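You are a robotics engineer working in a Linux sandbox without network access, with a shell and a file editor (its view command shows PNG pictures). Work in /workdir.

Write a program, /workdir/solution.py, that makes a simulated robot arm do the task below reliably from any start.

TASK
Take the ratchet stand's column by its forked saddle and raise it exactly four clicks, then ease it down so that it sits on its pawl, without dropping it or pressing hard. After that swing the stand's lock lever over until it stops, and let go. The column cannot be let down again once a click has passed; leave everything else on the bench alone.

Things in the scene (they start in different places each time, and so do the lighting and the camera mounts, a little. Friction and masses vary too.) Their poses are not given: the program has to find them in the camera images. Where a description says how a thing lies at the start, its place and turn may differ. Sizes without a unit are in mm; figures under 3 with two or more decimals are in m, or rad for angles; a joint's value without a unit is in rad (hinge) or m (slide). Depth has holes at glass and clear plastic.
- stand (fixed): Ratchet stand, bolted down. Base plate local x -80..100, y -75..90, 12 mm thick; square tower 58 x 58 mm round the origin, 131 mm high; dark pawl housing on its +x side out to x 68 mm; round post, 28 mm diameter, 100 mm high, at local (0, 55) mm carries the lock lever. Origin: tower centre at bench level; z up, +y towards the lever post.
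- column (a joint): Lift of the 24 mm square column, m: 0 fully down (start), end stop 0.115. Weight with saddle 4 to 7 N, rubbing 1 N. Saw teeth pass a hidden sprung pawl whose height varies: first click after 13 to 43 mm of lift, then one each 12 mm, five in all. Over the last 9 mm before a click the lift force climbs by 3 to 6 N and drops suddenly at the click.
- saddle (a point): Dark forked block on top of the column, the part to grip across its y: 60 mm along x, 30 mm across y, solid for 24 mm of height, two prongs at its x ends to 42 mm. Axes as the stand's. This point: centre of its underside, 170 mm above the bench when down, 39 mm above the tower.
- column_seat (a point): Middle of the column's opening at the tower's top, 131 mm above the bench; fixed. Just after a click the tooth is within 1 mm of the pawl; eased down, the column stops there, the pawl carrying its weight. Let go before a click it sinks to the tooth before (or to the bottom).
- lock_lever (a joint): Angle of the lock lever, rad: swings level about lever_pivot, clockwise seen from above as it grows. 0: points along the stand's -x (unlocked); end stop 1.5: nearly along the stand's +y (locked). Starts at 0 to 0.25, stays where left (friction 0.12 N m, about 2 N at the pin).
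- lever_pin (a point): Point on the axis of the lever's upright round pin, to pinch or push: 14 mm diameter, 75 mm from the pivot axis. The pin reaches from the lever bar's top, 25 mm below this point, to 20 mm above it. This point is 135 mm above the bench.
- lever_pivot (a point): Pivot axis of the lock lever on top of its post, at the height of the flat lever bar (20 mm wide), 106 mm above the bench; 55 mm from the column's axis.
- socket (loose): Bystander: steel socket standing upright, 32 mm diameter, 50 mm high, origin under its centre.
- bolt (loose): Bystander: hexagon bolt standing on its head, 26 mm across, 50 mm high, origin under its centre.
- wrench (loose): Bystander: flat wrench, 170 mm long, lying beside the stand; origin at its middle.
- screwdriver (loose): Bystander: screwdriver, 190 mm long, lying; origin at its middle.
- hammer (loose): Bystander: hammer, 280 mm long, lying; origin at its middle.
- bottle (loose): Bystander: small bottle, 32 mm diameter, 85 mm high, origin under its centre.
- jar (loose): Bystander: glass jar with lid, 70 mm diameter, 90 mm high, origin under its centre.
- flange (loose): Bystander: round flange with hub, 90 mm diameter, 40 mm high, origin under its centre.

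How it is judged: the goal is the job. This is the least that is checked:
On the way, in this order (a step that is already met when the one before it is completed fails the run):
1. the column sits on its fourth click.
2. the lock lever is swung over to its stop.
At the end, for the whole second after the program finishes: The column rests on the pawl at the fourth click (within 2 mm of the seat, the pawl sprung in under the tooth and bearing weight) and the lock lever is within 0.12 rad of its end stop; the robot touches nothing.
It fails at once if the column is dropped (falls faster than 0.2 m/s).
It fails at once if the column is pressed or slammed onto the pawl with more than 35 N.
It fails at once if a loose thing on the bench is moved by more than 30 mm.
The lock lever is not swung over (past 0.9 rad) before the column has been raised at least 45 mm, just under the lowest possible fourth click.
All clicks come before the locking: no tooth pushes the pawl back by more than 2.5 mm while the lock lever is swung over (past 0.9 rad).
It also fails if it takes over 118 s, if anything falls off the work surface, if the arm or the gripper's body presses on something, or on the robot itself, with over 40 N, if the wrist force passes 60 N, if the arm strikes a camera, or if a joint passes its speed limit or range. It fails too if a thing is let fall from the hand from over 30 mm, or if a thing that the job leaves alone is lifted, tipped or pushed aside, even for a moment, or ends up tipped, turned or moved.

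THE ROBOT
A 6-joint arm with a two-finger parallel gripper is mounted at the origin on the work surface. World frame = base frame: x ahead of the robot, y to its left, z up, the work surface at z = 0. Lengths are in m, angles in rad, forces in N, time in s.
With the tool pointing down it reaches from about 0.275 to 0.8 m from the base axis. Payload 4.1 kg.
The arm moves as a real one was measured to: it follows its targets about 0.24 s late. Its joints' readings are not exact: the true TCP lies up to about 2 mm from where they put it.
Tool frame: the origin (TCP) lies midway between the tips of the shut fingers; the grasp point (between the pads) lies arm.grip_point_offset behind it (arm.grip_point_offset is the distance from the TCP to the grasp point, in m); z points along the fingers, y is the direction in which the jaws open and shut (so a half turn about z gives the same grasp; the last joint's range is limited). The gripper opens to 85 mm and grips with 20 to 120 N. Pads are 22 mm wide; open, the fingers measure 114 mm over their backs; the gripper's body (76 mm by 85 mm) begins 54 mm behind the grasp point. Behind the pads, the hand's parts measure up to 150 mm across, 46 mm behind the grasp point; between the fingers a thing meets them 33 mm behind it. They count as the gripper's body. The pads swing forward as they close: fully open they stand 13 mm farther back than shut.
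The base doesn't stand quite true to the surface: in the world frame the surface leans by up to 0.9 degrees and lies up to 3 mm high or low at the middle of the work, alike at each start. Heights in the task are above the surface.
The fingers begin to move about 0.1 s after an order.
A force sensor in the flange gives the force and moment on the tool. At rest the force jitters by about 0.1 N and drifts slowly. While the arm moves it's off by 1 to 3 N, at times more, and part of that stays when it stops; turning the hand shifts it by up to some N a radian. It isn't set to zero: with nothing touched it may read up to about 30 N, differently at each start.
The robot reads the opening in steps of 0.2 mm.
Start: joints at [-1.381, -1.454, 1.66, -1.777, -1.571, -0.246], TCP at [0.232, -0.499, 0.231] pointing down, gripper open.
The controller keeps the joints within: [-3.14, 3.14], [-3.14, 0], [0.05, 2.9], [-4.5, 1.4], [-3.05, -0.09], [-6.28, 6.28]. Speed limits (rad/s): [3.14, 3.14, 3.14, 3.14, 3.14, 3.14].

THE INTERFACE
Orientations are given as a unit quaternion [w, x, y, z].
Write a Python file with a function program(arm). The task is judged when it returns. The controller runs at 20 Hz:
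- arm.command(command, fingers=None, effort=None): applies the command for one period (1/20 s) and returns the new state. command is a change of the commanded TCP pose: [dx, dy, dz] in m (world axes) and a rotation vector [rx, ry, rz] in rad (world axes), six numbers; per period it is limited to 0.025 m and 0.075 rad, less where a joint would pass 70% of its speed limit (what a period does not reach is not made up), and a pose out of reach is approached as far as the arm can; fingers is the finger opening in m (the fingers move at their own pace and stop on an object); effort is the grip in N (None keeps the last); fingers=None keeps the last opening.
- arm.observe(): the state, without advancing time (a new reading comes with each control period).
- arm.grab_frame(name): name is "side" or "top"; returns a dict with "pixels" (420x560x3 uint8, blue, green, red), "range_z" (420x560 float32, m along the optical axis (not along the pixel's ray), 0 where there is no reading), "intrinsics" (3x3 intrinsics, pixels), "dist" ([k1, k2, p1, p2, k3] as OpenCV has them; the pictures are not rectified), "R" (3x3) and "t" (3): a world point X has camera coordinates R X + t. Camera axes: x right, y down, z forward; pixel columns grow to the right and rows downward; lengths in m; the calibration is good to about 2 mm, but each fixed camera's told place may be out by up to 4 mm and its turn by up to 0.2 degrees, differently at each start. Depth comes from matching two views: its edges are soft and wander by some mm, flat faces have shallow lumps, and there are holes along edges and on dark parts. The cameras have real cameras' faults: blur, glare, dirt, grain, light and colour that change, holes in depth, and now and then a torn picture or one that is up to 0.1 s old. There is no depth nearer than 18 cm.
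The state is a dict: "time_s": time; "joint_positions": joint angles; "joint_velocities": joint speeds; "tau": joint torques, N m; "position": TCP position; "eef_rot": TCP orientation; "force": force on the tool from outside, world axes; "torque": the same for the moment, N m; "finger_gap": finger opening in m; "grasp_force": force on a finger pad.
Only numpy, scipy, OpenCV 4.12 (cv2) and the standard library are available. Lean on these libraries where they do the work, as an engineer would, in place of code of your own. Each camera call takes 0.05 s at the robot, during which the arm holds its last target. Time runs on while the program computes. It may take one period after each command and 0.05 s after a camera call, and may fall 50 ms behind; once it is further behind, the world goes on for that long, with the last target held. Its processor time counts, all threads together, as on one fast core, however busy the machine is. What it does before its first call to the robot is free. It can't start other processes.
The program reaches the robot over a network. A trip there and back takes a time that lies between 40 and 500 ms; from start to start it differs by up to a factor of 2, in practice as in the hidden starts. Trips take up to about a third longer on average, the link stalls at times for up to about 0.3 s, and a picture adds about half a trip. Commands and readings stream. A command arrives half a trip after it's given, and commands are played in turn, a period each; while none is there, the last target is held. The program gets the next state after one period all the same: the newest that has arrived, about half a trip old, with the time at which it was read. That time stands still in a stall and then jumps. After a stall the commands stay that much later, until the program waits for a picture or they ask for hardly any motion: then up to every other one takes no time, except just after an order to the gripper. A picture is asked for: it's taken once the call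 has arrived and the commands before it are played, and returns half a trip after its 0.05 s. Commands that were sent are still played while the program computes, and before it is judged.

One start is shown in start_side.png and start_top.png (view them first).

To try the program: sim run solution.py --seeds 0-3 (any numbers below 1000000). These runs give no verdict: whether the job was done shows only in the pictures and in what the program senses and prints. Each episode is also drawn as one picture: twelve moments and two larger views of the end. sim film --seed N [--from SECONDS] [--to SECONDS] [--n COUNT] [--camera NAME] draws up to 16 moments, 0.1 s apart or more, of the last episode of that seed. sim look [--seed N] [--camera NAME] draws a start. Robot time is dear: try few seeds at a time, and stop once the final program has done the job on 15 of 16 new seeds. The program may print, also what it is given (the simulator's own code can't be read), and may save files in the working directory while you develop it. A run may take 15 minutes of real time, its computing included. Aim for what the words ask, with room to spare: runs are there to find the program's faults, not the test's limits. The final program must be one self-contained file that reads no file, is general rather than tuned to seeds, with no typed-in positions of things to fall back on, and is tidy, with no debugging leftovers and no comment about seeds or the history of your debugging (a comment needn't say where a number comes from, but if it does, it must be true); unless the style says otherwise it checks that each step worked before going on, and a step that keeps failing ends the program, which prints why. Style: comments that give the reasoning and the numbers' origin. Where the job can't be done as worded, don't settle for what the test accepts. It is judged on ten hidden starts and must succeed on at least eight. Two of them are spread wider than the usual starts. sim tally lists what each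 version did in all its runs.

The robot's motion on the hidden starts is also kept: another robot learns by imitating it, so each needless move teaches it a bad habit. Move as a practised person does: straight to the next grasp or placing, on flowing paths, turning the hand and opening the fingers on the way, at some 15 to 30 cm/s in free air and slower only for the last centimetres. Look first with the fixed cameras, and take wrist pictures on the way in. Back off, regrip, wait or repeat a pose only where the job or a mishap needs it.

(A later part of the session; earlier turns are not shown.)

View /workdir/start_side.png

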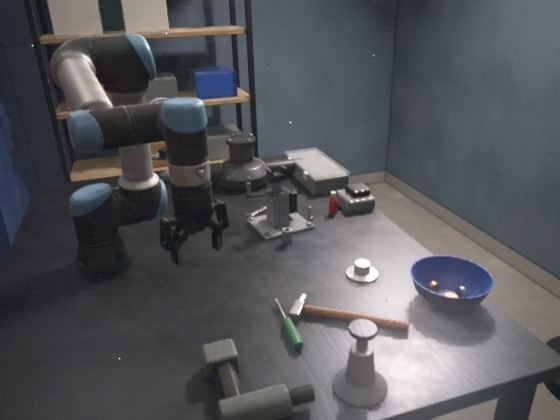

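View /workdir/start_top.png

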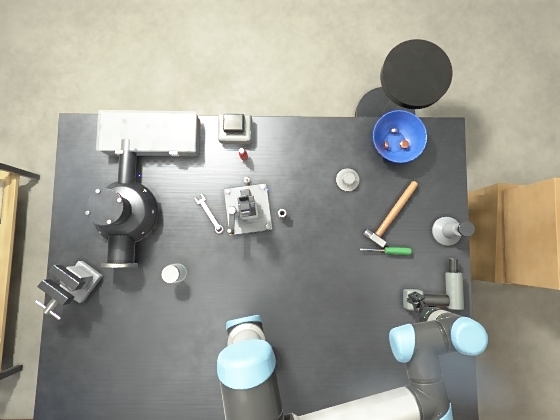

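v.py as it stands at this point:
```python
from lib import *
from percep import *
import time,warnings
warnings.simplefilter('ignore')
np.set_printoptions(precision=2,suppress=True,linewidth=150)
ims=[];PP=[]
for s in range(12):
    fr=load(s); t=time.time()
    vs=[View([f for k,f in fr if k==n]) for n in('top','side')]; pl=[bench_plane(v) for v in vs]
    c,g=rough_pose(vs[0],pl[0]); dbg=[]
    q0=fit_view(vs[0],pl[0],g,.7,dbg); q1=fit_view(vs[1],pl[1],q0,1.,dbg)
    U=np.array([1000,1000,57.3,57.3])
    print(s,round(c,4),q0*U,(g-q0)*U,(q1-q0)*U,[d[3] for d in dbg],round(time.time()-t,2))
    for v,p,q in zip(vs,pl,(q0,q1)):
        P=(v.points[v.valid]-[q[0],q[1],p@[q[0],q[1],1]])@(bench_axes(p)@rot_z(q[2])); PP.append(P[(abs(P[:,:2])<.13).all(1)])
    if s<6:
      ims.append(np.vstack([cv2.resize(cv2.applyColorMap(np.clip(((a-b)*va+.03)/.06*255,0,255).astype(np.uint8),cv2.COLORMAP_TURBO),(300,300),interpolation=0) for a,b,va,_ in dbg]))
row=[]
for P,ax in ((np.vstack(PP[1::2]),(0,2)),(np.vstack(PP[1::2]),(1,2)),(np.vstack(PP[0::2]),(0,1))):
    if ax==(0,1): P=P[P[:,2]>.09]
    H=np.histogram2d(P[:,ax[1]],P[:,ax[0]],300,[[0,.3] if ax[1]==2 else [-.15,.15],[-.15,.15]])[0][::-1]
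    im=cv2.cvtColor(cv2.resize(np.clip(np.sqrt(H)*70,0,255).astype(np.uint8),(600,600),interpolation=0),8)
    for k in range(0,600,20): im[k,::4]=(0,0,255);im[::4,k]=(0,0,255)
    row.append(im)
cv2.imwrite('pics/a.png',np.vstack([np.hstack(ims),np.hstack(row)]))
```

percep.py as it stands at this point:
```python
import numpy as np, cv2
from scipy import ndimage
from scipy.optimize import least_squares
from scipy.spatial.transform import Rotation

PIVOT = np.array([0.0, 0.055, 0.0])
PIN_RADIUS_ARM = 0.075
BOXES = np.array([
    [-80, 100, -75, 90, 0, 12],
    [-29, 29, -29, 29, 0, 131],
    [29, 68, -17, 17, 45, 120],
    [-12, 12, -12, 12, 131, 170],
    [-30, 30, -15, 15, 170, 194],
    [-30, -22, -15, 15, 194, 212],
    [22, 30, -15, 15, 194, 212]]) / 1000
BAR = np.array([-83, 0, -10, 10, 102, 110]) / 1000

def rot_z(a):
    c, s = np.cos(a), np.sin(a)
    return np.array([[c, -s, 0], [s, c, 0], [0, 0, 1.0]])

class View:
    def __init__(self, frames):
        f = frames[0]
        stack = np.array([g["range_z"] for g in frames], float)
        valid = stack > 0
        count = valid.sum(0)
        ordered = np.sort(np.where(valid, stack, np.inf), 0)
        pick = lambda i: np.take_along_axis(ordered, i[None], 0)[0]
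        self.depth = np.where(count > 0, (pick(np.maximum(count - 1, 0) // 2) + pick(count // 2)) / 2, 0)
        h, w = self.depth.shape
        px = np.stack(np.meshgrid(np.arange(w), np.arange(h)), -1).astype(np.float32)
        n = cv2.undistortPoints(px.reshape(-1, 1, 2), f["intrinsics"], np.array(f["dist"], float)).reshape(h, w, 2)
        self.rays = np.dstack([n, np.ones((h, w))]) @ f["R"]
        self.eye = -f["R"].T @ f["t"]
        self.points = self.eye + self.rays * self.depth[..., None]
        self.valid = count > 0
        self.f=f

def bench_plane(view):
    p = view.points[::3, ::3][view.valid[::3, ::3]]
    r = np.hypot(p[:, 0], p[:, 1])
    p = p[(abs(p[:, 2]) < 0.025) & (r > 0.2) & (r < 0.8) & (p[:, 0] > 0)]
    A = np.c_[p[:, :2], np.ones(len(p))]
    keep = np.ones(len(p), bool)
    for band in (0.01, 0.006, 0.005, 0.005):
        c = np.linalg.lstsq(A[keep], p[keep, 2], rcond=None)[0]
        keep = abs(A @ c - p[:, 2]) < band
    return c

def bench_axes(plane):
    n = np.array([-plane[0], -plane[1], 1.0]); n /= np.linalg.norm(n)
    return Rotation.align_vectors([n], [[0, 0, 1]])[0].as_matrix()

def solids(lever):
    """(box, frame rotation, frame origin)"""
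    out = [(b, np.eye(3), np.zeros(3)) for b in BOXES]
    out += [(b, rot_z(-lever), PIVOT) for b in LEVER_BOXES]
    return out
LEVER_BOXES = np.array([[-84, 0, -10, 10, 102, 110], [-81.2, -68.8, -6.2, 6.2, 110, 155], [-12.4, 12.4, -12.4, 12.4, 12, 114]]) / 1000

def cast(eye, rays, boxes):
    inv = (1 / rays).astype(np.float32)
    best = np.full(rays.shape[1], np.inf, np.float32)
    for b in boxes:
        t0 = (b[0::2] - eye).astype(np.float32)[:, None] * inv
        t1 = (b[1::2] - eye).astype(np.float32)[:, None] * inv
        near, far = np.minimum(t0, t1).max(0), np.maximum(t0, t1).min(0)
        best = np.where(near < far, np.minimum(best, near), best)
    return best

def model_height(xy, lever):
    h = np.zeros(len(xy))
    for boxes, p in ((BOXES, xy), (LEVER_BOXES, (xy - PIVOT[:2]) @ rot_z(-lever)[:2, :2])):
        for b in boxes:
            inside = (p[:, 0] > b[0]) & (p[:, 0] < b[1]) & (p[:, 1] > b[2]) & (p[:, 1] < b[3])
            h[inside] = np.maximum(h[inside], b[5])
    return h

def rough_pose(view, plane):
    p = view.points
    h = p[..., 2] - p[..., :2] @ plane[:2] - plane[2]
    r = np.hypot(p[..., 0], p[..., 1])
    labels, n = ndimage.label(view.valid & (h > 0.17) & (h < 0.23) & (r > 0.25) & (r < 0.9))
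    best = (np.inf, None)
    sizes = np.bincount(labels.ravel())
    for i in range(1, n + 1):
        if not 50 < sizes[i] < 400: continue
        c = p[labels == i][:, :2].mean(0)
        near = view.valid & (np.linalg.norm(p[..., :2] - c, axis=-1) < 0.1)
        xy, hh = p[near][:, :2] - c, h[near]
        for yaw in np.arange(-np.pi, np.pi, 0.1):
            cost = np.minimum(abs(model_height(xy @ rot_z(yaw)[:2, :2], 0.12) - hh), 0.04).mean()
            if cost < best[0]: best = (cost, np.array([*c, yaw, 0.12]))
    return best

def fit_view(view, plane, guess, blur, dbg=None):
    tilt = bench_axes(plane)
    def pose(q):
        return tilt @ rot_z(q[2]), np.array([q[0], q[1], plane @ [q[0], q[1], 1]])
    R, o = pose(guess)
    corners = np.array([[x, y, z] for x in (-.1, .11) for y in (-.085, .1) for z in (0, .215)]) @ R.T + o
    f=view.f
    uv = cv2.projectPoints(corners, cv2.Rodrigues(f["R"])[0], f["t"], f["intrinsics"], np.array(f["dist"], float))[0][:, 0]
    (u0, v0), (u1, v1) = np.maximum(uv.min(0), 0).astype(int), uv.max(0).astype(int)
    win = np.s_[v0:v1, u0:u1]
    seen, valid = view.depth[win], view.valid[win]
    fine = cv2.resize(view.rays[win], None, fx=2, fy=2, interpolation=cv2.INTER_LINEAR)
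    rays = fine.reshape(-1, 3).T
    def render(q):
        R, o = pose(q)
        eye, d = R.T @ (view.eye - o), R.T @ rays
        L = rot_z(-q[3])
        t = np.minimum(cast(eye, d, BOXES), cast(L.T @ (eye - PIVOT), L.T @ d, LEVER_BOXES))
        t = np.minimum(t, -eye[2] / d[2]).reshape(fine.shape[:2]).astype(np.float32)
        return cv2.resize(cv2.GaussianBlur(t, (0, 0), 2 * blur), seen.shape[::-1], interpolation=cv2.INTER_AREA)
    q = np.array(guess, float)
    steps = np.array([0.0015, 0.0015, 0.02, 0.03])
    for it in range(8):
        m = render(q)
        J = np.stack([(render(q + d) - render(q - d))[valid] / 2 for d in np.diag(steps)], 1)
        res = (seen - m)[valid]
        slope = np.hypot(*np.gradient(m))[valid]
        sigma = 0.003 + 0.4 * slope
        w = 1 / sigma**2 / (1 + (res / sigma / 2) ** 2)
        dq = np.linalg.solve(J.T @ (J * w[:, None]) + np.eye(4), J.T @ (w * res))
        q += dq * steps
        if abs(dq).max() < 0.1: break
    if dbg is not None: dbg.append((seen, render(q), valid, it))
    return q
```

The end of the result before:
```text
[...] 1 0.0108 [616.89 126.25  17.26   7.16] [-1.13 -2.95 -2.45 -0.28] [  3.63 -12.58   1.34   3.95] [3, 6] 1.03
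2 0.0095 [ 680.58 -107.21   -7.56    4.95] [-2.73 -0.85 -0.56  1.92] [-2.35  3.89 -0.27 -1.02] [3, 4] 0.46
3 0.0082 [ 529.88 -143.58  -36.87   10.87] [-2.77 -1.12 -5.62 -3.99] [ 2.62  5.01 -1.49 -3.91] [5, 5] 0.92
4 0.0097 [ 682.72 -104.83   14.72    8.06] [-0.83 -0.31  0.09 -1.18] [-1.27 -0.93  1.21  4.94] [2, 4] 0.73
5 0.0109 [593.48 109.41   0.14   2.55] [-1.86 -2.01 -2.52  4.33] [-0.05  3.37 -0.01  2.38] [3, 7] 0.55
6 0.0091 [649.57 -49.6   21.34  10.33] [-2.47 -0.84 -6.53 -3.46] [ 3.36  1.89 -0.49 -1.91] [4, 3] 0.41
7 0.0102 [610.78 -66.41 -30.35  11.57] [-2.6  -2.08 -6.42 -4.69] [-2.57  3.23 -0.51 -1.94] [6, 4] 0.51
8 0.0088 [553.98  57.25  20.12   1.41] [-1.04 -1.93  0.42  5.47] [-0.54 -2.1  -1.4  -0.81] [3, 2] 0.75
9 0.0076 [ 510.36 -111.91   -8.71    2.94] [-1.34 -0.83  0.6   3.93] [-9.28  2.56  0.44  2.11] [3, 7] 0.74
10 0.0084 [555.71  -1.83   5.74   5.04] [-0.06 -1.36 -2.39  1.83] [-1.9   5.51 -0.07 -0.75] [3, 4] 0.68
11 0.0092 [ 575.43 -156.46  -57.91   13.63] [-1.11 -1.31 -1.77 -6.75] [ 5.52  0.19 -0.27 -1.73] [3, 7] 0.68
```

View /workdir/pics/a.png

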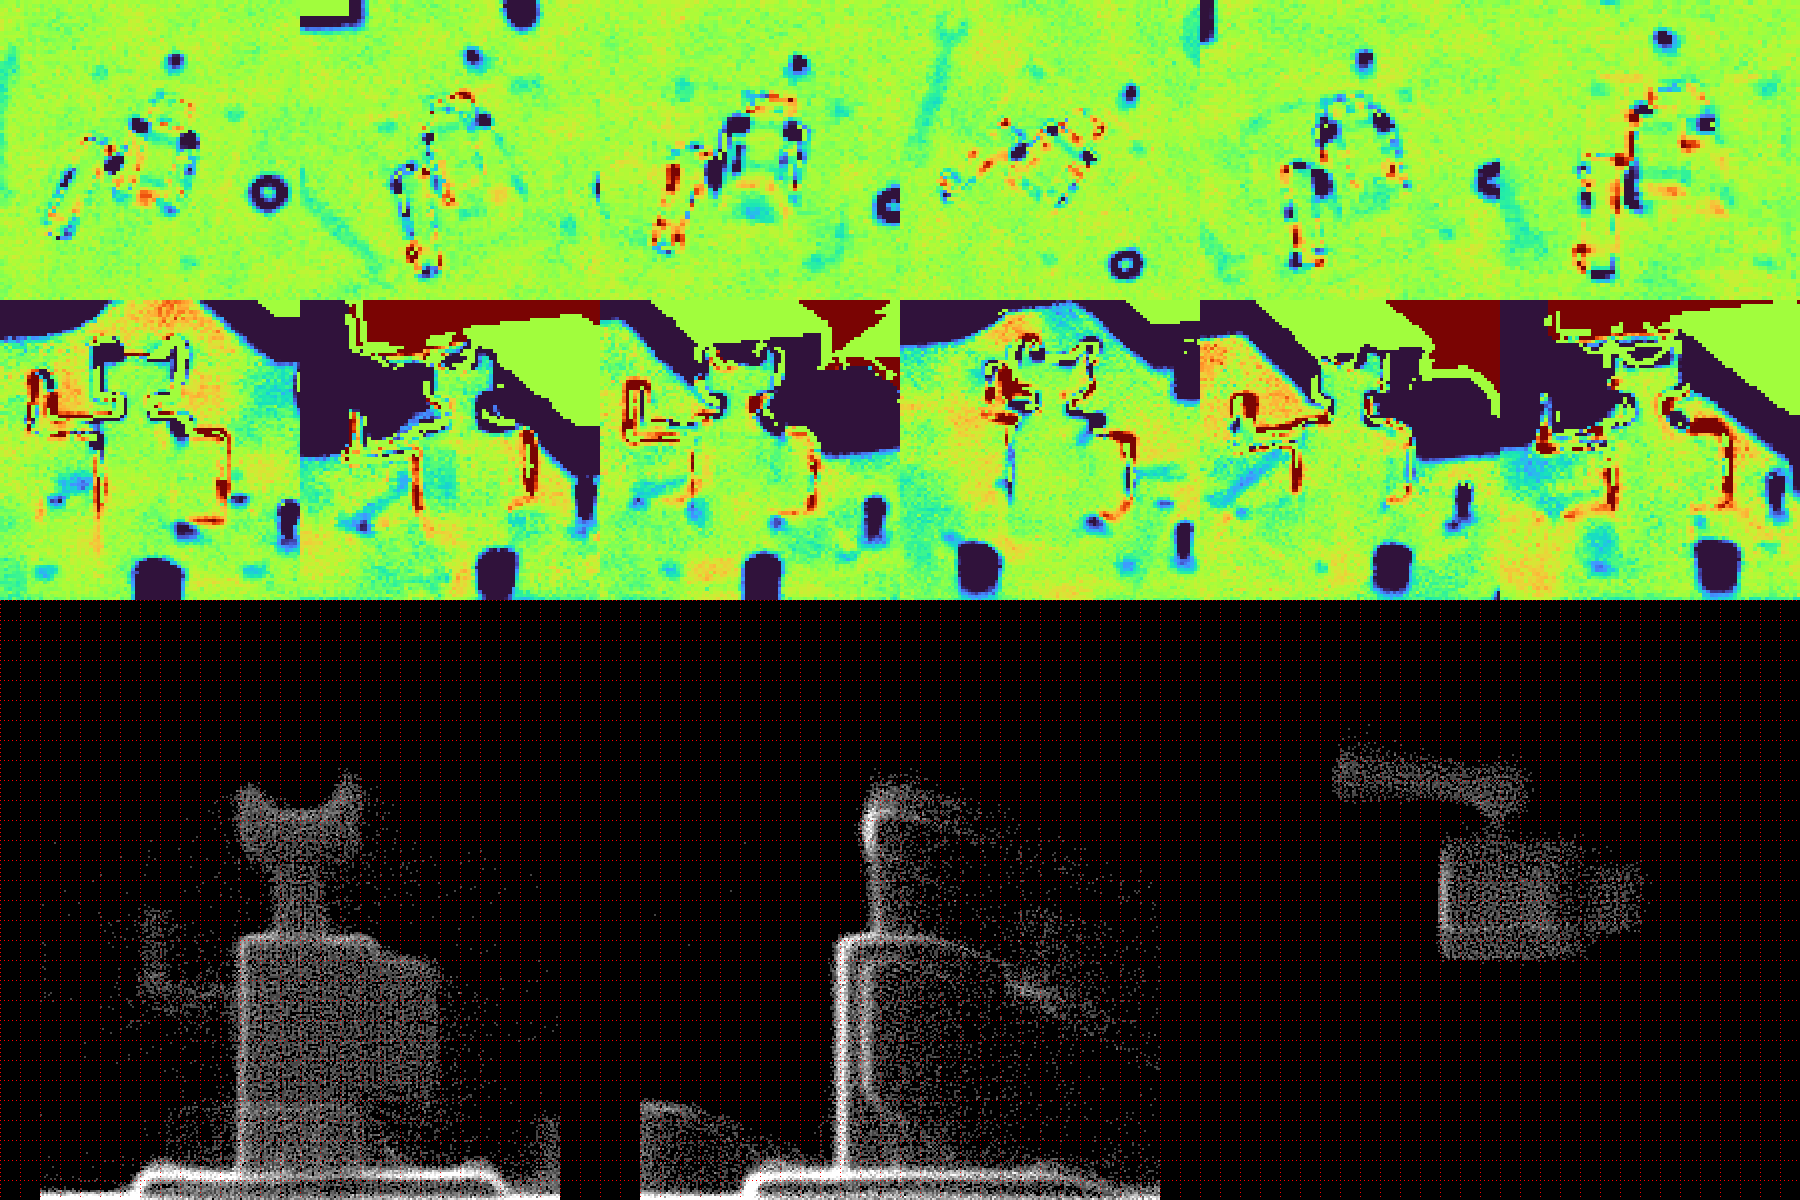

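```bash
cd /workdir; python3 - <<'E'
s=open('percep.py').read()
s=s.replace("[-29, 29, -29, 29, 0, 131]","[-29, 29, -29, 29, 0, 131],[29,36,-29,29,45,131]")
s=s.replace("[-12.4, 12.4, -12.4, 12.4, 12, 114]]","[-12.4, 12.4, -12.4, 12.4, 12, 114],[-6,6,-24,0,102,110]]")
s=s.replace("    q = np.array(guess, float)\n","    q = np.array(guess, float)\n    far=(f['R']@o+f['t'])[2]+0.09\n    seen=np.minimum(seen,far)\n    r0=render\n    render=lambda q:np.minimum(r0(q),far)\n")
open('percep.py','w').write(s)
E
OMP_NUM_THREADS=1 python3 v.py
cat percep.py > probe.py; cat >> probe.py <<'E'
import pickle
def program(arm):
    fr={n:[] for n in('top','side')}
    for i in range(2):
        for n in fr: fr[n].append(arm.grab_frame(n))
    vs=[View(fr[n]) for n in fr]; pl=[bench_plane(v) for v in vs]
    c,g=rough_pose(vs[0],pl[0])
    q0=fit_view(vs[0],pl[0],g,.7); q1=fit_view(vs[1],pl[1],q0,1.)
    q=(q0+q1)/2; q[2:]=q0[2:]; plane=(pl[0]+pl[1])/2
    R=bench_axes(plane)@rot_z(q[2]); o=np.array([q[0],q[1],plane@[q[0],q[1],1]])
    s=arm.observe(); print(q0,q1,s['time_s'])
    S=dict(p=s['position'].copy(),r=Rotation.from_quat(np.roll(s['eef_rot'],-1)),s=s); log=[]
    def step(p,r=None,f=None,e=None,tag=''):
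        r=S['r'] if r is None else r
        s=arm.command(np.r_[p-S['p'],(r*S['r'].inv()).as_rotvec()],f,e); S.update(p=p.copy(),r=r,s=s)
        log.append((tag,s['time_s'],R.T@(p-o),R.T@(s['position']-o),R.T@s['force'],R.T@s['torque'],s['finger_gap'],s['grasp_force']))
        return R.T@s['force']
    def go(l,r,T,f=None,tag=''):
        p0,r0=S['p'],S['r']; p=o+R@l; n=int(T*20); dv=(r*r0.inv()).as_rotvec()
        for i in range(1,n+1):
            u=i/n;u=u**3*(10-15*u+6*u*u); step(p0+(p-p0)*u,Rotation.from_rotvec(dv*u)*r0,f,tag=tag)
    rg=Rotation.from_matrix(R@np.diag([1,-1,-1]))
    go([0,0,.25],rg,3,.055,'go'); go([0,0,.168],rg,1.2,tag='down')
    for i in range(25): F0=step(S['p'],tag='wait')
    for gap in np.arange(.044,.0199,-.0004):
        F=step(S['p'],f=gap,e=20,tag='close')
        if abs(F-F0)[1]>25: break
    for i in range(15): F=step(S['p'],tag='hold')
    for i in range(60):
        d=(F-F0)*[1,1,0]; F=step(S['p']+R@np.clip(d*4e-6,-1e-4,1e-4),f=0.,e=40 if i>30 else 20,tag='centre')
    for i in range(80):
        F=step(S['p']+R@[0,0,.0006],tag='lift')
    for i in range(25): step(S['p'],tag='hold')
    for i in range(100):
        F=step(S['p']-R@[0,0,.00015],tag='lower')
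        if (F-F0)[2]>3: break
    for i in range(25): step(S['p'],tag='hold')
    pickle.dump(log,open('log.pkl','wb'))
E
sim run probe.py --seeds 0-0
cat > pl.py <<'E'
import pickle,numpy as np,sys
np.set_printoptions(precision=2,suppress=True,linewidth=170,floatmode='fixed')
L=pickle.load(open(sys.argv[1],'rb'))
k=int(sys.argv[2])
for l in L[::k]: print(l[0],'%.2f'%l[1],l[2]*1000,l[3]*1000,l[4],l[5],'%.1f %.1f'%(l[6]*1000,l[7]))
E
python3 pl.py log.pkl 2
```

```text
0 0.0077 [ 518.65 -146.95  -16.43    9.4 ] [-0.72 -2.29 -3.14 -2.53] [-4.87  1.03 -0.35 -2.15] [3, 7] 2.29
1 0.0107 [616.85 126.21  17.51   7.42] [-1.09 -2.92 -2.7  -0.54] [  3.12 -12.41   0.47   1.72] [3, 4] 2.78
2 0.0093 [ 680.52 -107.14   -7.49    4.98] [-2.67 -0.93 -0.62  1.89] [-2.92  4.02 -0.28 -1.59] [3, 7] 0.9
3 0.0081 [ 529.87 -143.49  -36.88   10.73] [-2.76 -1.21 -5.61 -3.86] [ 2.3   5.17 -0.36  0.57] [5, 3] 0.99
4 0.0095 [ 682.69 -104.86   14.61    7.93] [-0.81 -0.29  0.19 -1.06] [-1.56 -0.44  1.3   4.4 ] [2, 4] 0.57
5 0.0108 [593.48 109.59   0.3    2.58] [-1.86 -2.19 -2.68  4.3 ] [-0.2   3.45 -0.32 -0.43] [3, 3] 0.49
6 0.0089 [649.5  -49.6   21.33  10.31] [-2.4  -0.84 -6.52 -3.44] [ 3.16  2.27 -0.4  -1.54] [4, 4] 0.56
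7 0.0101 [610.8  -66.33 -30.27  11.55] [-2.63 -2.16 -6.49 -4.68] [-2.91  3.5  -0.39 -0.3 ] [5, 4] 0.54
8 0.0085 [553.98  57.11  20.27   1.69] [-1.04 -1.79  0.27  5.18] [-0.82 -1.92 -1.46 -1.67] [4, 3] 0.46
9 0.0073 [ 510.28 -111.91   -8.49    3.22] [-1.26 -0.82  0.38  3.66] [-9.37  2.65  0.42  4.39] [3, 7] 0.98
10 0.0082 [555.63  -1.74   5.84   5.06] [ 0.02 -1.45 -2.49  1.81] [-1.82  5.54  0.27 -0.15] [5, 5] 0.55
11 0.009 [ 575.53 -156.35  -57.86   13.56] [-1.2  -1.42 -1.83 -6.68] [ 5.19  0.68 -0.06 -1.03] [4, 7] 0.91
seed 0: ran (23.75 s, 0.23 s of it while the program computed)
  peaks (forces smoothed over 0.04 s; joint_speed as a share of its limit): {'wrist_N': 18.5, 'joint_speed': 0.18}
  printed:
    [ 0.5186848  -0.14706211 -0.28715822  0.16333035] [ 0.5139674  -0.14624231 -0.27576529  0.15874249] 1.5
seed 0 drawn, picture: /workdir/pics/film_13_0.png
1 run
go 1.55 [-171.83 -415.57  240.58] [-171.84 -415.59  240.57] [ 1.23  4.37 -6.77] [0.12 0.02 0.03] 85.5 0.0
go 1.65 [-171.64 -415.11  240.59] [-171.84 -415.59  240.58] [ 1.08  4.66 -6.71] [0.13 0.02 0.03] 85.5 0.0
go 1.74 [-170.96 -413.47  240.63] [-171.84 -415.60  240.58] [ 1.09  4.45 -6.55] [0.13 0.02 0.04] 85.5 0.0
go 1.85 [-169.56 -410.09  240.70] [-171.83 -415.57  240.58] [ 1.27  4.75 -6.83] [0.13 0.01 0.03] 78.8 0.0
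go 1.95 [-167.27 -404.53  240.83] [-171.75 -415.38  240.57] [ 1.43  4.70 -6.79] [0.13 0.02 0.03] 65.1 0.0
go 2.05 [-163.95 -396.51  241.01] [-171.44 -414.62  240.58] [ 1.24  4.50 -7.27] [0.12 0.03 0.04] 55.1 0.0
go 2.15 [-159.55 -385.87  241.25] [-170.68 -412.76  240.62] [ 0.35  4.58 -7.62] [0.11 0.05 0.04] 55.0 0.0
go 2.25 [-154.05 -372.57  241.55] [-169.24 -409.33  240.70] [ 0.31  4.02 -6.69] [0.09 0.06 0.04] 55.0 0.0
go 2.34 [-147.48 -356.68  241.91] [-167.19 -404.42  240.79] [ 0.81  4.34 -7.45] [0.08 0.05 0.03] 55.0 0.0
go 2.45 [-139.91 -338.37  242.33] [-163.71 -396.16  241.00] [ 0.12  4.43 -7.10] [0.07 0.06 0.03] 55.0 0.0
go 2.55 [-131.43 -317.85  242.80] [-159.39 -385.95  241.25] [ 0.43  3.84 -7.04] [0.07 0.06 0.03] 55.0 0.0
go 2.65 [-122.17 -295.46  243.30] [-154.00 -373.20  241.56] [ 0.40  3.89 -7.15] [0.07 0.07 0.04] 55.0 0.0
go 2.75 [-112.28 -271.54  243.84] [-147.54 -357.94  241.92] [ 0.07  4.39 -7.44] [0.06 0.07 0.03] 55.0 0.0
go 2.84 [-101.92 -246.50  244.41] [-140.73 -341.85  242.30] [-0.21  3.51 -7.08] [0.05 0.08 0.03] 55.0 0.0
go 2.94 [ -91.29 -220.77  245.00] [-132.40 -322.22  242.77] [ 0.33  4.55 -6.75] [0.07 0.07 0.03] 55.0 0.0
go 3.04 [ -80.55 -194.82  245.58] [-123.29 -300.68  243.26] [-0.74  4.17 -5.97] [0.10 0.08 0.04] 55.0 0.0
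go 3.15 [ -69.92 -169.09  246.17] [-112.71 -275.57  243.83] [-0.57  4.12 -7.45] [0.07 0.09 0.03] 55.0 0.0
go 3.24 [ -59.56 -144.05  246.73] [-103.34 -253.25  244.33] [-0.62  3.44 -6.60] [0.06 0.09 0.04] 55.0 0.0
go 3.35 [ -49.67 -120.13  247.28] [ -91.96 -226.04  244.93] [-1.20  2.33 -6.64] [0.05 0.09 0.02] 55.0 0.0
go 3.44 [-40.41 -97.73 247.78] [ -82.24 -202.72  245.46] [-1.70  3.46 -5.99] [0.07 0.10 0.04] 55.0 0.0
go 3.54 [-31.93 -77.22 248.25] [ -71.75 -177.37  246.02] [-1.16  3.22 -8.13] [0.06 0.10 0.03] 55.0 0.0
go 3.65 [-24.36 -58.91 248.66] [ -60.70 -150.53  246.64] [-2.59  3.40 -7.32] [0.07 0.12 0.04] 55.0 0.0
go 3.74 [-17.79 -43.02 249.02] [ -51.75 -128.71  247.08] [-2.50  2.76 -7.02] [0.06 0.12 0.03] 55.0 0.0
go 3.85 [-12.29 -29.72 249.33] [ -41.84 -104.39  247.69] [-1.72  2.88 -6.49] [0.05 0.11 0.03] 55.0 0.0
go 3.95 [ -7.89 -19.08 249.57] [-33.48 -83.75 248.18] [-2.51  3.22 -7.21] [0.05 0.11 0.04] 55.0 0.0
go 4.04 [ -4.57 -11.06 249.75] [-26.57 -66.63 248.57] [-2.58  2.81 -6.49] [0.06 0.12 0.03] 55.0 0.0
go 4.15 [ -2.27  -5.50 249.88] [-19.45 -48.88 248.96] [-2.61  2.80 -7.08] [0.07 0.12 0.04] 55.0 0.0
go 4.24 [ -0.87  -2.11 249.95] [-14.35 -36.13 249.24] [-2.36  2.13 -6.24] [0.04 0.10 0.04] 55.0 0.0
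go 4.35 [ -0.20  -0.48 249.99] [ -9.45 -23.82 249.50] [-2.62  1.80 -7.73] [0.03 0.12 0.03] 55.0 0.0
go 4.44 [ -0.01  -0.02 250.00] [ -6.25 -15.75 249.73] [-2.48  2.19 -6.86] [0.03 0.10 0.03] 55.0 0.0
down 4.55 [ -0.00  -0.00 249.94] [ -3.50  -8.83 249.81] [-2.75  2.97 -7.12] [0.03 0.12 0.03] 55.0 0.0
down 4.65 [ -0.00  -0.00 248.68] [ -1.85  -4.68 249.90] [-2.93  2.23 -7.21] [0.01 0.12 0.03] 55.0 0.0
down 4.75 [ -0.00  -0.00 244.71] [ -0.90  -2.26 249.94] [-2.91  1.77 -6.73] [0.01 0.12 0.03] 55.0 0.0
down 4.85 [ -0.00  -0.00 237.52] [ -0.41  -1.04 249.93] [-2.88  1.76 -7.11] [-0.01  0.12  0.04] 55.0 0.0
down 4.95 [ -0.00  -0.00 227.43] [ -0.16  -0.47 249.45] [-3.08  2.32 -7.09] [-0.01  0.13  0.04] 55.0 0.0
down 5.04 [ -0.00  -0.00 215.38] [ -0.03  -0.23 247.81] [-2.95  1.80 -6.43] [-0.00  0.12  0.04] 55.0 0.0
down 5.15 [ -0.00  -0.00 202.62] [  0.05  -0.11 243.45] [-3.84  1.65 -6.59] [-0.00  0.14  0.04] 55.0 0.0
down 5.25 [ -0.00  -0.00 190.57] [  0.14  -0.08 236.71] [-2.84  1.15 -6.25] [-0.01  0.13  0.03] 55.0 0.0
down 5.34 [ -0.00   0.00 180.48] [  0.21  -0.07 228.36] [-3.20  2.44 -6.12] [0.01 0.13 0.04] 55.0 0.0
down 5.45 [ -0.00  -0.00 173.29] [  0.26  -0.07 216.90] [-3.22  2.26 -6.16] [0.00 0.13 0.03] 55.0 0.0
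down 5.55 [ -0.00  -0.00 169.32] [  0.28  -0.08 205.55] [-3.08  2.87 -5.73] [0.02 0.13 0.04] 55.0 0.0
down 5.64 [ -0.00   0.00 168.06] [  0.26  -0.07 195.34] [-3.42  2.15 -6.88] [0.00 0.13 0.03] 55.0 0.0
wait 5.75 [ -0.00  -0.00 168.00] [  0.18  -0.05 184.79] [-2.75  2.30 -6.57] [0.02 0.12 0.04] 55.0 0.0
wait 5.85 [ -0.00  -0.00 168.00] [  0.09  -0.03 177.42] [-2.74  2.48 -7.15] [0.02 0.12 0.04] 55.0 0.0
wait 5.94 [ -0.00  -0.00 168.00] [  0.02  -0.01 172.98] [-2.48  2.15 -7.08] [-0.01  0.12  0.03] 55.0 0.0
wait 6.05 [ -0.00  -0.00 168.00] [ -0.00  -0.01 170.17] [-3.20  2.43 -6.78] [0.01 0.13 0.04] 55.0 0.0
wait 6.15 [ -0.00  -0.00 168.00] [ -0.01  -0.01 168.97] [-2.86  2.66 -6.97] [0.02 0.13 0.04] 55.0 0.0
wait 6.25 [ -0.00  -0.00 168.00] [ -0.00  -0.00 168.42] [-2.92  2.42 -6.90] [0.00 0.12 0.03] 55.0 0.0
wait 6.35 [ -0.00  -0.00 168.00] [ -0.01  -0.00 168.18] [-2.79  2.68 -6.72] [0.02 0.12 0.03] 55.0 0.0
wait 6.45 [ -0.00  -0.00 168.00] [ -0.01  -0.00 168.08] [-2.84  2.59 -6.81] [0.01 0.12 0.04] 55.0 0.0
wait 6.55 [ -0.00  -0.00 168.00] [ -0.00  -0.00 168.03] [-2.76  2.48 -6.77] [0.01 0.12 0.04] 55.0 0.0
wait 6.64 [ -0.00  -0.00 168.00] [ -0.01   0.00 168.01] [-2.72  2.48 -6.64] [0.01 0.12 0.04] 55.0 0.0
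wait 6.75 [ -0.00  -0.00 168.00] [ -0.00  -0.00 168.00] [-2.71  2.77 -6.54] [0.01 0.12 0.03] 55.0 0.0
wait 6.85 [ -0.00  -0.00 168.00] [  0.00  -0.01 168.00] [-2.67  2.60 -6.63] [0.01 0.12 0.04] 55.0 0.0
wait 6.95 [ -0.00  -0.00 168.00] [ -0.00  -0.00 167.99] [-2.93  2.67 -6.65] [0.01 0.12 0.03] 55.0 0.0
close 7.04 [ -0.00  -0.00 168.00] [ -0.00  -0.00 168.00] [-2.89  2.77 -6.67] [0.01 0.12 0.03] 55.0 0.0
close 7.15 [ -0.00  -0.00 168.00] [ -0.00  -0.00 168.00] [-2.96  2.52 -6.92] [0.02 0.11 0.03] 55.0 0.0
close 7.25 [ -0.00  -0.00 168.00] [ -0.00   0.00 167.99] [-2.94  2.52 -6.89] [0.01 0.13 0.03] 55.0 0.0
close 7.35 [ -0.00  -0.00 168.00] [ -0.00  -0.00 167.99] [-2.79  2.90 -6.62] [0.01 0.12 0.03] 43.9 0.0
close 7.44 [ -0.00  -0.00 168.00] [ -0.00   0.00 168.00] [-2.95  2.57 -6.81] [0.01 0.12 0.03] 42.8 0.0
close 7.54 [ -0.00  -0.00 168.00] [ -0.00  -0.00 167.99] [-2.85  3.02 -6.67] [0.01 0.12 0.04] 42.0 0.0
close 7.65 [ -0.00  -0.00 168.00] [ -0.00   0.00 167.99] [-2.76  2.55 -6.64] [0.01 0.12 0.03] 41.2 0.0
close 7.74 [ -0.00  -0.00 168.00] [ -0.00   0.00 167.99] [-2.83  2.66 -6.75] [0.01 0.12 0.03] 40.4 0.0
close 7.85 [ -0.00  -0.00 168.00] [ -0.00   0.00 168.00] [-2.85  2.57 -6.86] [0.01 0.12 0.03] 39.7 0.0
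close 7.95 [ -0.00  -0.00 168.00] [ -0.00  -0.00 168.00] [-2.71  2.76 -6.80] [0.02 0.11 0.03] 38.9 0.0
close 8.05 [ -0.00  -0.00 168.00] [ -0.00   0.00 168.00] [-2.74  2.86 -6.90] [0.01 0.12 0.03] 38.1 0.0
close 8.14 [ -0.00  -0.00 168.00] [ -0.00  -0.00 168.00] [-2.75  2.67 -6.57] [0.01 0.12 0.04] 37.3 0.0
close 8.24 [ -0.00  -0.00 168.00] [ -0.00   0.00 167.99] [-2.84  2.67 -6.63] [0.02 0.12 0.03] 36.5 0.0
close 8.34 [ -0.00  -0.00 168.00] [ -0.00  -0.00 168.00] [-2.92  2.76 -6.57] [0.01 0.12 0.03] 35.5 0.0
close 8.44 [ -0.00  -0.00 168.00] [ -0.00  -0.01 167.99] [-2.99  2.73 -6.75] [0.01 0.13 0.03] 34.8 0.0
close 8.55 [ -0.00  -0.00 168.00] [ -0.00   0.00 168.00] [-2.93  2.63 -6.85] [0.02 0.12 0.04] 34.0 0.0
close 8.64 [ -0.00  -0.00 168.00] [ -0.00  -0.03 168.00] [-3.13  1.84 -6.58] [-0.16  0.16  0.04] 33.2 0.3
close 8.75 [ -0.00  -0.00 168.00] [  0.00  -0.33 168.06] [-3.37 -0.64 -6.40] [-0.83  0.26  0.06] 32.4 1.6
close 8.84 [ -0.00  -0.00 168.00] [  0.01  -0.62 168.12] [-3.85 -3.51 -5.61] [-1.56  0.39  0.08] 31.8 3.0
close 8.95 [ -0.00  -0.00 168.00] [  0.02  -0.93 168.18] [-4.61 -6.24 -5.15] [-2.25  0.49  0.09] 31.0 4.4
close 9.05 [ -0.00  -0.00 168.00] [  0.02  -1.23 168.22] [-4.87 -9.49 -5.02] [-2.96  0.60  0.10] 30.2 5.8
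close 9.15 [ -0.00  -0.00 168.00] [  0.03  -1.30 168.28] [ -5.37 -10.02  -3.87] [-3.05  0.74  0.24] 29.7 19.6
close 9.25 [ -0.00  -0.00 168.00] [  0.03  -1.30 168.28] [-5.50 -9.88 -3.75] [-3.05  0.74  0.24] 29.7 19.6
close 9.35 [ -0.00  -0.00 168.00] [  0.03  -1.30 168.28] [-5.30 -9.94 -3.87] [-3.04  0.73  0.24] 29.7 19.6
close 9.45 [ -0.00  -0.00 168.00] [  0.03  -1.30 168.27] [-5.37 -9.89 -3.96] [-3.05  0.74  0.24] 29.7 19.6
close 9.55 [ -0.00  -0.00 168.00] [  0.03  -1.30 168.28] [-5.42 -9.88 -3.77] [-3.04  0.74  0.24] 29.7 19.6
close 9.65 [ -0.00  -0.00 168.00] [  0.03  -1.29 168.27] [ -5.43 -10.09  -3.69] [-3.05  0.74  0.25] 29.7 19.6
close 9.75 [ -0.00  -0.00 168.00] [  0.03  -1.29 168.27] [ -5.53 -10.12  -3.82] [-3.05  0.74  0.24] 29.7 19.6
close 9.85 [ -0.00  -0.00 168.00] [  0.03  -1.29 168.28] [-5.28 -9.84 -3.68] [-3.05  0.74  0.24] 29.7 19.6
close 9.95 [ -0.00  -0.00 168.00] [  0.03  -1.29 168.28] [-5.36 -9.89 -3.67] [-3.04  0.74  0.24] 29.7 19.6
hold 10.05 [ -0.00  -0.00 168.00] [  0.03  -1.29 168.28] [ -5.42 -10.07  -3.90] [-3.04  0.74  0.24] 29.7 19.6
hold 10.15 [ -0.00  -0.00 168.00] [  0.03  -1.29 168.28] [-5.36 -9.98 -3.89] [-3.05  0.74  0.24] 29.7 19.6
hold 10.25 [ -0.00  -0.00 168.00] [  0.03  -1.29 168.28] [ -5.56 -10.02  -3.57] [-3.05  0.74  0.24] 29.7 19.6
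hold 10.35 [ -0.00  -0.00 168.00] [  0.03  -1.29 168.28] [ -5.34 -10.00  -3.85] [-3.05  0.73  0.25] 29.7 19.6
hold 10.44 [ -0.00  -0.00 168.00] [  0.03  -1.29 168.28] [-5.45 -9.86 -3.64] [-3.05  0.74  0.23] 29.7 19.6
hold 10.54 [ -0.00  -0.00 168.00] [  0.03  -1.29 168.28] [-5.34 -9.87 -3.79] [-3.04  0.74  0.25] 29.7 19.6
hold 10.65 [ -0.00  -0.00 168.00] [  0.03  -1.30 168.28] [-5.37 -9.83 -3.70] [-3.05  0.73  0.25] 29.7 19.6
hold 10.75 [ -0.00  -0.00 168.00] [  0.03  -1.30 168.28] [-5.67 -9.89 -3.84] [-3.05  0.74  0.24] 29.7 19.6
centre 10.85 [ -0.02  -0.10 168.00] [  0.03  -1.29 168.27] [-5.43 -9.90 -3.87] [-3.05  0.74  0.24] 29.7 19.6
centre 10.94 [ -0.04  -0.20 168.00] [  0.03  -1.30 168.28] [ -5.30 -10.00  -3.74] [-3.05  0.73  0.24] 29.7 19.6
centre 11.04 [ -0.06  -0.30 168.00] [  0.03  -1.30 168.28] [-5.49 -9.89 -3.78] [-3.04  0.74  0.24] 29.7 19.6
centre 11.14 [ -0.08  -0.40 168.00] [  0.03  -1.33 168.28] [-5.45 -9.99 -3.74] [-3.01  0.71  0.24] 29.7 19.6
centre 11.24 [ -0.10  -0.50 168.00] [  0.02  -1.38 168.28] [-5.04 -9.57 -4.17] [-2.97  0.66  0.24] 29.7 19.6
centre 11.35 [ -0.12  -0.60 168.00] [  0.02  -1.40 168.28] [-4.96 -8.90 -4.08] [-2.80  0.60  0.24] 29.7 19.5
centre 11.45 [ -0.13  -0.69 168.00] [  0.02  -1.43 168.28] [-4.80 -8.13 -4.10] [-2.63  0.53  0.24] 29.7 19.5
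centre 11.54 [ -0.15  -0.77 168.00] [  0.01  -1.45 168.28] [-4.38 -7.45 -4.23] [-2.47  0.48  0.22] 29.7 19.5
centre 11.65 [ -0.16  -0.85 168.00] [  0.00  -1.47 168.28] [-4.20 -6.43 -4.05] [-2.27  0.41  0.23] 29.7 19.5
centre 11.75 [ -0.17  -0.93 168.00] [ -0.00  -1.49 168.27] [-3.70 -5.98 -4.17] [-2.10  0.35  0.21] 29.7 19.5
centre 11.85 [ -0.17  -0.99 168.00] [ -0.00  -1.51 168.28] [-3.62 -5.19 -4.18] [-1.94  0.30  0.21] 29.7 19.5
centre 11.95 [ -0.18  -1.05 168.00] [ -0.01  -1.53 168.28] [-3.19 -4.43 -4.50] [-1.79  0.25  0.21] 29.7 19.5
centre 12.04 [ -0.18  -1.11 168.00] [ -0.01  -1.54 168.29] [-3.13 -3.86 -4.22] [-1.67  0.21  0.20] 29.7 19.5
centre 12.15 [ -0.18  -1.16 168.00] [ -0.01  -1.56 168.28] [-2.90 -3.19 -4.31] [-1.52  0.19  0.19] 29.7 19.5
centre 12.25 [ -0.18  -1.21 168.00] [ -0.01  -1.57 168.28] [-2.81 -2.55 -4.30] [-1.39  0.17  0.19] 29.7 19.5
centre 12.35 [ -0.18  -1.25 168.00] [ -0.02  -1.58 168.28] [-2.74 -2.13 -4.30] [-1.28  0.16  0.19] 29.7 19.5
centre 12.44 [ -0.18  -1.28 168.00] [ -0.01  -1.60 168.28] [-3.03 -1.50 -4.18] [-1.19  0.15  0.18] 29.7 19.5
centre 12.54 [ -0.18  -1.32 168.00] [ -0.01  -1.61 168.35] [-3.34 -1.30 -4.16] [-1.09  0.26  0.23] 29.4 43.7
centre 12.65 [ -0.18  -1.35 168.00] [ -0.01  -1.62 168.35] [-3.39 -0.70 -2.90] [-1.01  0.31  0.22] 29.4 43.7
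centre 12.74 [ -0.19  -1.37 168.00] [ -0.01  -1.63 168.35] [-3.38 -0.46 -2.86] [-0.94  0.32  0.21] 29.4 43.7
centre 12.84 [ -0.19  -1.40 168.00] [ -0.01  -1.64 168.35] [-3.37 -0.10 -2.81] [-0.87  0.32  0.21] 29.4 43.7
centre 12.95 [ -0.19  -1.42 168.00] [ -0.01  -1.64 168.35] [-3.54  0.15 -2.99] [-0.80  0.31  0.21] 29.4 43.7
centre 13.05 [ -0.20  -1.44 168.00] [ -0.01  -1.65 168.35] [-3.32  0.39 -2.85] [-0.75  0.30  0.20] 29.4 43.7
centre 13.15 [ -0.20  -1.46 168.00] [ -0.01  -1.66 168.35] [-3.10  0.63 -2.87] [-0.70  0.29  0.20] 29.4 43.7
centre 13.25 [ -0.20  -1.47 168.00] [ -0.01  -1.66 168.35] [-3.23  0.79 -2.75] [-0.66  0.28  0.19] 29.4 43.7
centre 13.35 [ -0.20  -1.49 168.00] [ -0.01  -1.66 168.35] [-3.20  0.95 -2.72] [-0.62  0.27  0.19] 29.4 43.7
centre 13.45 [ -0.21  -1.50 168.00] [ -0.01  -1.67 168.35] [-3.34  1.13 -2.77] [-0.58  0.25  0.19] 29.4 43.7
centre 13.55 [ -0.21  -1.51 168.00] [ -0.02  -1.67 168.35] [-3.17  1.26 -2.88] [-0.55  0.25  0.19] 29.4 43.7
centre 13.65 [ -0.21  -1.52 168.00] [ -0.01  -1.68 168.35] [-3.18  1.56 -2.89] [-0.52  0.24  0.19] 29.4 43.7
centre 13.75 [ -0.21  -1.53 168.00] [ -0.01  -1.68 168.36] [-3.27  1.43 -2.83] [-0.50  0.23  0.19] 29.4 43.7
lift 13.85 [ -0.21  -1.53 169.20] [ -0.02  -1.69 168.35] [-3.01  1.65 -2.90] [-0.47  0.22  0.18] 29.4 43.7
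lift 13.94 [ -0.21  -1.53 170.40] [ -0.01  -1.69 168.35] [-3.13  1.71 -2.85] [-0.45  0.22  0.18] 29.4 43.7
lift 14.04 [ -0.21  -1.53 171.60] [ -0.02  -1.69 168.36] [-2.62  1.85 -3.89] [-0.46  0.08  0.18] 29.4 43.6
lift 14.14 [ -0.21  -1.53 172.80] [ -0.09  -1.67 168.45] [  1.17   1.29 -11.94] [-0.61 -0.89  0.19] 29.4 42.5
lift 14.25 [ -0.21  -1.53 174.00] [ -0.12  -1.66 168.89] [  2.86   1.16 -14.34] [-0.66 -1.38  0.19] 29.4 42.1
lift 14.35 [ -0.21  -1.53 175.20] [ -0.11  -1.67 169.85] [  2.95   1.11 -14.59] [-0.66 -1.36  0.19] 29.4 42.1
lift 14.45 [ -0.21  -1.53 176.40] [ -0.11  -1.67 170.96] [  2.88   0.85 -14.68] [-0.66 -1.36  0.19] 29.4 42.1
lift 14.54 [ -0.21  -1.53 177.60] [ -0.12  -1.66 172.02] [  2.77   0.81 -14.73] [-0.67 -1.35  0.19] 29.4 42.1
lift 14.65 [ -0.21  -1.53 178.80] [ -0.11  -1.67 173.30] [  2.96   0.92 -15.15] [-0.67 -1.36  0.19] 29.4 42.1
lift 14.75 [ -0.21  -1.53 180.00] [ -0.11  -1.66 174.48] [  2.80   0.93 -15.04] [-0.66 -1.36  0.19] 29.4 42.1
lift 14.85 [ -0.21  -1.53 181.20] [ -0.11  -1.67 175.68] [  2.97   0.94 -14.91] [-0.66 -1.36  0.19] 29.4 42.1
lift 14.94 [ -0.21  -1.53 182.40] [ -0.11  -1.67 176.77] [  3.01   0.90 -14.95] [-0.65 -1.37  0.19] 29.4 42.1
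lift 15.05 [ -0.21  -1.53 183.60] [ -0.11  -1.67 178.08] [  2.88   0.84 -14.40] [-0.66 -1.36  0.19] 29.4 42.1
lift 15.15 [ -0.21  -1.53 184.80] [ -0.11  -1.67 179.27] [  2.14   0.89 -14.78] [-0.67 -1.34  0.19] 29.4 42.1
lift 15.24 [ -0.21  -1.53 186.00] [ -0.11  -1.66 180.37] [  3.08   1.24 -14.68] [-0.65 -1.36  0.18] 29.4 42.1
lift 15.34 [ -0.21  -1.53 187.20] [ -0.11  -1.67 181.57] [  2.76   0.93 -15.05] [-0.66 -1.37  0.19] 29.4 42.1
lift 15.45 [ -0.21  -1.53 188.40] [ -0.11  -1.66 182.87] [  2.95   1.33 -14.89] [-0.66 -1.35  0.18] 29.4 42.1
lift 15.55 [ -0.21  -1.53 189.60] [ -0.11  -1.66 184.07] [  2.87   0.45 -15.27] [-0.67 -1.36  0.19] 29.4 42.1
lift 15.65 [ -0.21  -1.53 190.80] [ -0.11  -1.66 185.27] [  3.74   1.04 -15.17] [-0.65 -1.37  0.18] 29.4 42.1
lift 15.74 [ -0.21  -1.53 192.00] [ -0.11  -1.66 186.36] [  3.59   1.53 -14.75] [-0.64 -1.37  0.19] 29.4 42.1
lift 15.85 [ -0.21  -1.53 193.20] [ -0.11  -1.66 187.66] [  2.62   1.27 -14.80] [-0.65 -1.35  0.19] 29.4 42.1
lift 15.95 [ -0.21  -1.53 194.40] [ -0.11  -1.66 188.86] [  2.69   1.81 -14.91] [-0.63 -1.35  0.19] 29.4 42.1
lift 16.05 [ -0.21  -1.53 195.60] [ -0.11  -1.66 190.05] [  2.71   1.21 -14.83] [-0.64 -1.36  0.19] 29.4 42.1
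lift 16.15 [ -0.21  -1.53 196.80] [ -0.13  -1.66 191.19] [  4.43   0.94 -18.59] [-0.72 -1.80  0.20] 29.4 41.8
lift 16.24 [ -0.21  -1.53 198.00] [ -0.14  -1.66 192.15] [  4.63   0.90 -18.21] [-0.72 -1.84  0.19] 29.4 41.6
lift 16.35 [ -0.21  -1.53 199.20] [ -0.14  -1.66 193.40] [  4.41   0.62 -18.60] [-0.74 -1.88  0.20] 29.4 41.6
lift 16.45 [ -0.21  -1.53 200.40] [ -0.14  -1.65 194.57] [  5.04   0.84 -19.61] [-0.74 -1.96  0.19] 29.4 41.5
lift 16.55 [ -0.21  -1.53 201.60] [ -0.15  -1.65 195.73] [  5.33   1.34 -19.98] [-0.74 -2.02  0.19] 29.4 41.4
lift 16.65 [ -0.21  -1.53 202.80] [ -0.15  -1.66 196.91] [  5.34   1.16 -20.45] [-0.75 -2.07  0.20] 29.4 41.4
lift 16.74 [ -0.21  -1.53 204.00] [ -0.15  -1.66 197.98] [  5.51   1.03 -20.92] [-0.76 -2.11  0.19] 29.4 41.3
lift 16.84 [ -0.21  -1.53 205.20] [ -0.15  -1.66 199.16] [  4.40   1.40 -16.00] [-0.64 -1.66  0.19] 29.4 41.9
lift 16.95 [ -0.21  -1.53 206.40] [ -0.11  -1.66 200.79] [  3.18   0.58 -15.08] [-0.64 -1.36  0.19] 29.4 42.2
lift 17.05 [ -0.21  -1.53 207.60] [ -0.10  -1.66 202.04] [  3.18   1.00 -14.41] [-0.62 -1.36  0.19] 29.4 42.2
lift 17.15 [ -0.21  -1.53 208.80] [ -0.13  -1.65 203.18] [  4.28   0.76 -18.02] [-0.70 -1.79  0.19] 29.4 41.8
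lift 17.25 [ -0.21  -1.53 210.00] [ -0.14  -1.66 204.22] [  4.23   0.79 -18.57] [-0.72 -1.83  0.20] 29.4 41.6
lift 17.35 [ -0.21  -1.53 211.20] [ -0.14  -1.65 205.38] [  5.04   0.67 -19.24] [-0.74 -1.90  0.19] 29.4 41.6
lift 17.45 [ -0.21  -1.53 212.40] [ -0.14  -1.65 206.55] [  4.89   0.17 -19.60] [-0.76 -1.95  0.20] 29.4 41.5
lift 17.55 [ -0.21  -1.53 213.60] [ -0.14  -1.66 207.71] [  5.22   0.48 -20.64] [-0.77 -2.00  0.19] 29.4 41.4
lift 17.65 [ -0.21  -1.53 214.80] [ -0.14  -1.65 208.88] [  5.21   0.39 -21.34] [-0.79 -2.05  0.20] 29.4 41.4
lift 17.74 [ -0.21  -1.53 216.00] [ -0.15  -1.64 209.95] [  4.81   0.75 -20.89] [-0.76 -2.08  0.20] 29.4 41.3
hold 17.85 [ -0.21  -1.53 216.00] [ -0.14  -1.66 211.25] [  3.32   1.73 -16.54] [-0.63 -1.59  0.21] 29.4 41.9
hold 17.94 [ -0.21  -1.53 216.00] [ -0.10  -1.66 212.66] [  2.95   1.33 -14.66] [-0.61 -1.36  0.19] 29.4 42.2
hold 18.04 [ -0.21  -1.53 216.00] [ -0.10  -1.66 213.90] [  3.30   1.40 -14.35] [-0.60 -1.35  0.19] 29.4 42.2
hold 18.14 [ -0.21  -1.53 216.00] [ -0.09  -1.66 214.76] [  2.97   1.28 -14.31] [-0.60 -1.33  0.19] 29.4 42.2
hold 18.24 [ -0.21  -1.53 216.00] [ -0.12  -1.66 215.06] [  4.47   0.94 -18.26] [-0.70 -1.76  0.19] 29.4 41.8
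hold 18.35 [ -0.21  -1.53 216.00] [ -0.09  -1.66 215.23] [  5.07   0.86 -18.24] [-0.72 -1.88  0.19] 29.4 41.7
hold 18.44 [ -0.21  -1.53 216.00] [ -0.10  -1.66 215.31] [  5.13   0.92 -18.15] [-0.73 -1.88  0.20] 29.4 41.7
hold 18.55 [ -0.21  -1.53 216.00] [ -0.10  -1.66 215.34] [  5.16   0.97 -17.98] [-0.72 -1.88  0.19] 29.4 41.7
hold 18.65 [ -0.21  -1.53 216.00] [ -0.10  -1.67 215.36] [  5.13   1.00 -18.22] [-0.73 -1.89  0.20] 29.4 41.7
hold 18.75 [ -0.21  -1.53 216.00] [ -0.10  -1.66 215.37] [  5.11   0.88 -18.14] [-0.72 -1.89  0.19] 29.4 41.7
hold 18.84 [ -0.21  -1.53 216.00] [ -0.09  -1.66 215.37] [  4.97   0.78 -18.32] [-0.72 -1.89  0.19] 29.4 41.7
hold 18.94 [ -0.21  -1.53 216.00] [ -0.09  -1.67 215.37] [  5.24   0.65 -17.97] [-0.72 -1.89  0.19] 29.4 41.7
lower 19.05 [ -0.21  -1.53 215.85] [ -0.09  -1.66 215.37] [  5.33   0.82 -18.10] [-0.73 -1.89  0.20] 29.4 41.7
lower 19.14 [ -0.21  -1.53 215.55] [ -0.09  -1.67 215.37] [  5.00   0.73 -18.23] [-0.72 -1.89  0.19] 29.4 41.7
lower 19.25 [ -0.21  -1.53 215.25] [ -0.09  -1.66 215.37] [  5.15   0.93 -18.08] [-0.72 -1.89  0.20] 29.4 41.7
lower 19.35 [ -0.21  -1.53 214.95] [ -0.08  -1.66 215.37] [  4.54   0.89 -17.04] [-0.70 -1.75  0.19] 29.4 41.7
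lower 19.44 [ -0.21  -1.53 214.65] [ -0.08  -1.66 215.33] [  3.50   1.10 -14.99] [-0.65 -1.48  0.19] 29.4 41.9
lower 19.55 [ -0.21  -1.53 214.35] [ -0.07  -1.67 215.20] [  3.21   1.13 -14.36] [-0.61 -1.37  0.18] 29.4 42.1
lower 19.64 [ -0.21  -1.53 214.05] [ -0.07  -1.66 214.97] [  3.11   1.66 -13.82] [-0.60 -1.38  0.18] 29.4 42.1
lower 19.75 [ -0.21  -1.53 213.75] [ -0.06  -1.66 214.75] [  2.42   1.45 -12.33] [-0.56 -1.18  0.19] 29.4 42.3
lower 19.85 [ -0.21  -1.53 213.45] [ -0.05  -1.66 214.48] [  2.38   1.38 -12.41] [-0.56 -1.19  0.18] 29.4 42.4
lower 19.95 [ -0.21  -1.53 213.15] [ -0.05  -1.66 214.19] [  2.31   1.35 -12.11] [-0.55 -1.19  0.18] 29.4 42.4
lower 20.04 [ -0.21  -1.53 212.85] [ -0.06  -1.66 213.90] [  2.26   1.72 -11.97] [-0.54 -1.19  0.18] 29.4 42.4
lower 20.15 [ -0.21  -1.53 212.55] [ -0.06  -1.65 213.58] [  2.60   1.72 -12.00] [-0.53 -1.19  0.18] 29.4 42.3
lower 20.25 [ -0.21  -1.53 212.25] [ -0.06  -1.65 213.28] [  2.30   1.78 -12.29] [-0.53 -1.18  0.18] 29.4 42.3
lower 20.34 [ -0.21  -1.53 211.95] [ -0.06  -1.65 213.01] [  2.57   1.47 -12.15] [-0.54 -1.19  0.18] 29.4 42.3
lower 20.45 [ -0.21  -1.53 211.65] [ -0.05  -1.64 212.69] [  2.58   1.61 -12.28] [-0.54 -1.20  0.17] 29.4 42.3
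lower 20.55 [ -0.21  -1.53 211.35] [ -0.06  -1.64 212.38] [  2.75   1.53 -12.45] [-0.53 -1.20  0.17] 29.4 42.3
lower 20.64 [ -0.21  -1.53 211.05] [ -0.06  -1.64 212.11] [  3.01   1.50 -12.42] [-0.52 -1.20  0.17] 29.4 42.3
lower 20.75 [ -0.21  -1.53 210.75] [ -0.06  -1.64 211.78] [  2.74   1.82 -12.14] [-0.52 -1.21  0.17] 29.4 42.4
lower 20.84 [ -0.21  -1.53 210.45] [ -0.05  -1.64 211.59] [ 1.10  1.91 -8.82] [-0.43 -0.78  0.18] 29.4 42.7
lower 20.94 [ -0.21  -1.53 210.15] [ -0.03  -1.64 211.53] [-0.89  2.07 -5.38] [-0.34 -0.29  0.17] 29.4 43.3
hold 21.05 [ -0.21  -1.53 210.00] [ -0.01  -1.64 211.47] [-2.94  2.45 -1.35] [-0.25  0.24  0.17] 29.4 43.9
hold 21.15 [ -0.21  -1.53 210.00] [  0.01  -1.65 211.41] [-4.65  2.90  2.18] [-0.16  0.73  0.17] 29.4 44.4
hold 21.24 [ -0.21  -1.53 210.00] [  0.03  -1.64 211.35] [-6.45  2.91  5.69] [-0.08  1.19  0.17] 29.4 44.8
hold 21.35 [ -0.21  -1.53 210.00] [  0.05  -1.65 211.30] [-7.98  3.11  8.58] [-0.01  1.60  0.16] 29.4 45.2
hold 21.45 [ -0.21  -1.53 210.00] [  0.06  -1.65 211.28] [-8.43  3.41  9.89] [0.02 1.76 0.17] 29.4 45.4
hold 21.54 [ -0.21  -1.53 210.00] [  0.06  -1.64 211.27] [-8.89  3.38 10.42] [0.04 1.84 0.16] 29.4 45.5
hold 21.64 [ -0.21  -1.53 210.00] [  0.06  -1.65 211.27] [-9.08  3.51 10.51] [0.04 1.88 0.17] 29.4 45.5
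hold 21.74 [ -0.21  -1.53 210.00] [  0.06  -1.65 211.27] [-9.13  3.30 10.73] [0.04 1.89 0.17] 29.4 45.5
hold 21.84 [ -0.21  -1.53 210.00] [  0.06  -1.64 211.26] [-9.03  3.55 10.80] [0.05 1.90 0.17] 29.4 45.5
hold 21.94 [ -0.21  -1.53 210.00] [  0.06  -1.64 211.26] [-9.16  3.55 10.79] [0.04 1.91 0.17] 29.4 45.5
hold 22.05 [ -0.21  -1.53 210.00] [  0.06  -1.65 211.26] [-9.19  3.50 10.93] [0.05 1.91 0.17] 29.4 45.5
hold 22.15 [ -0.21  -1.53 210.00] [  0.06  -1.64 211.26] [-9.39  3.58 10.75] [0.05 1.91 0.17] 29.4 45.5
hold 22.25 [ -0.21  -1.53 210.00] [  0.06  -1.65 211.26] [-9.18  3.40 10.68] [0.04 1.92 0.17] 29.4 45.5
```

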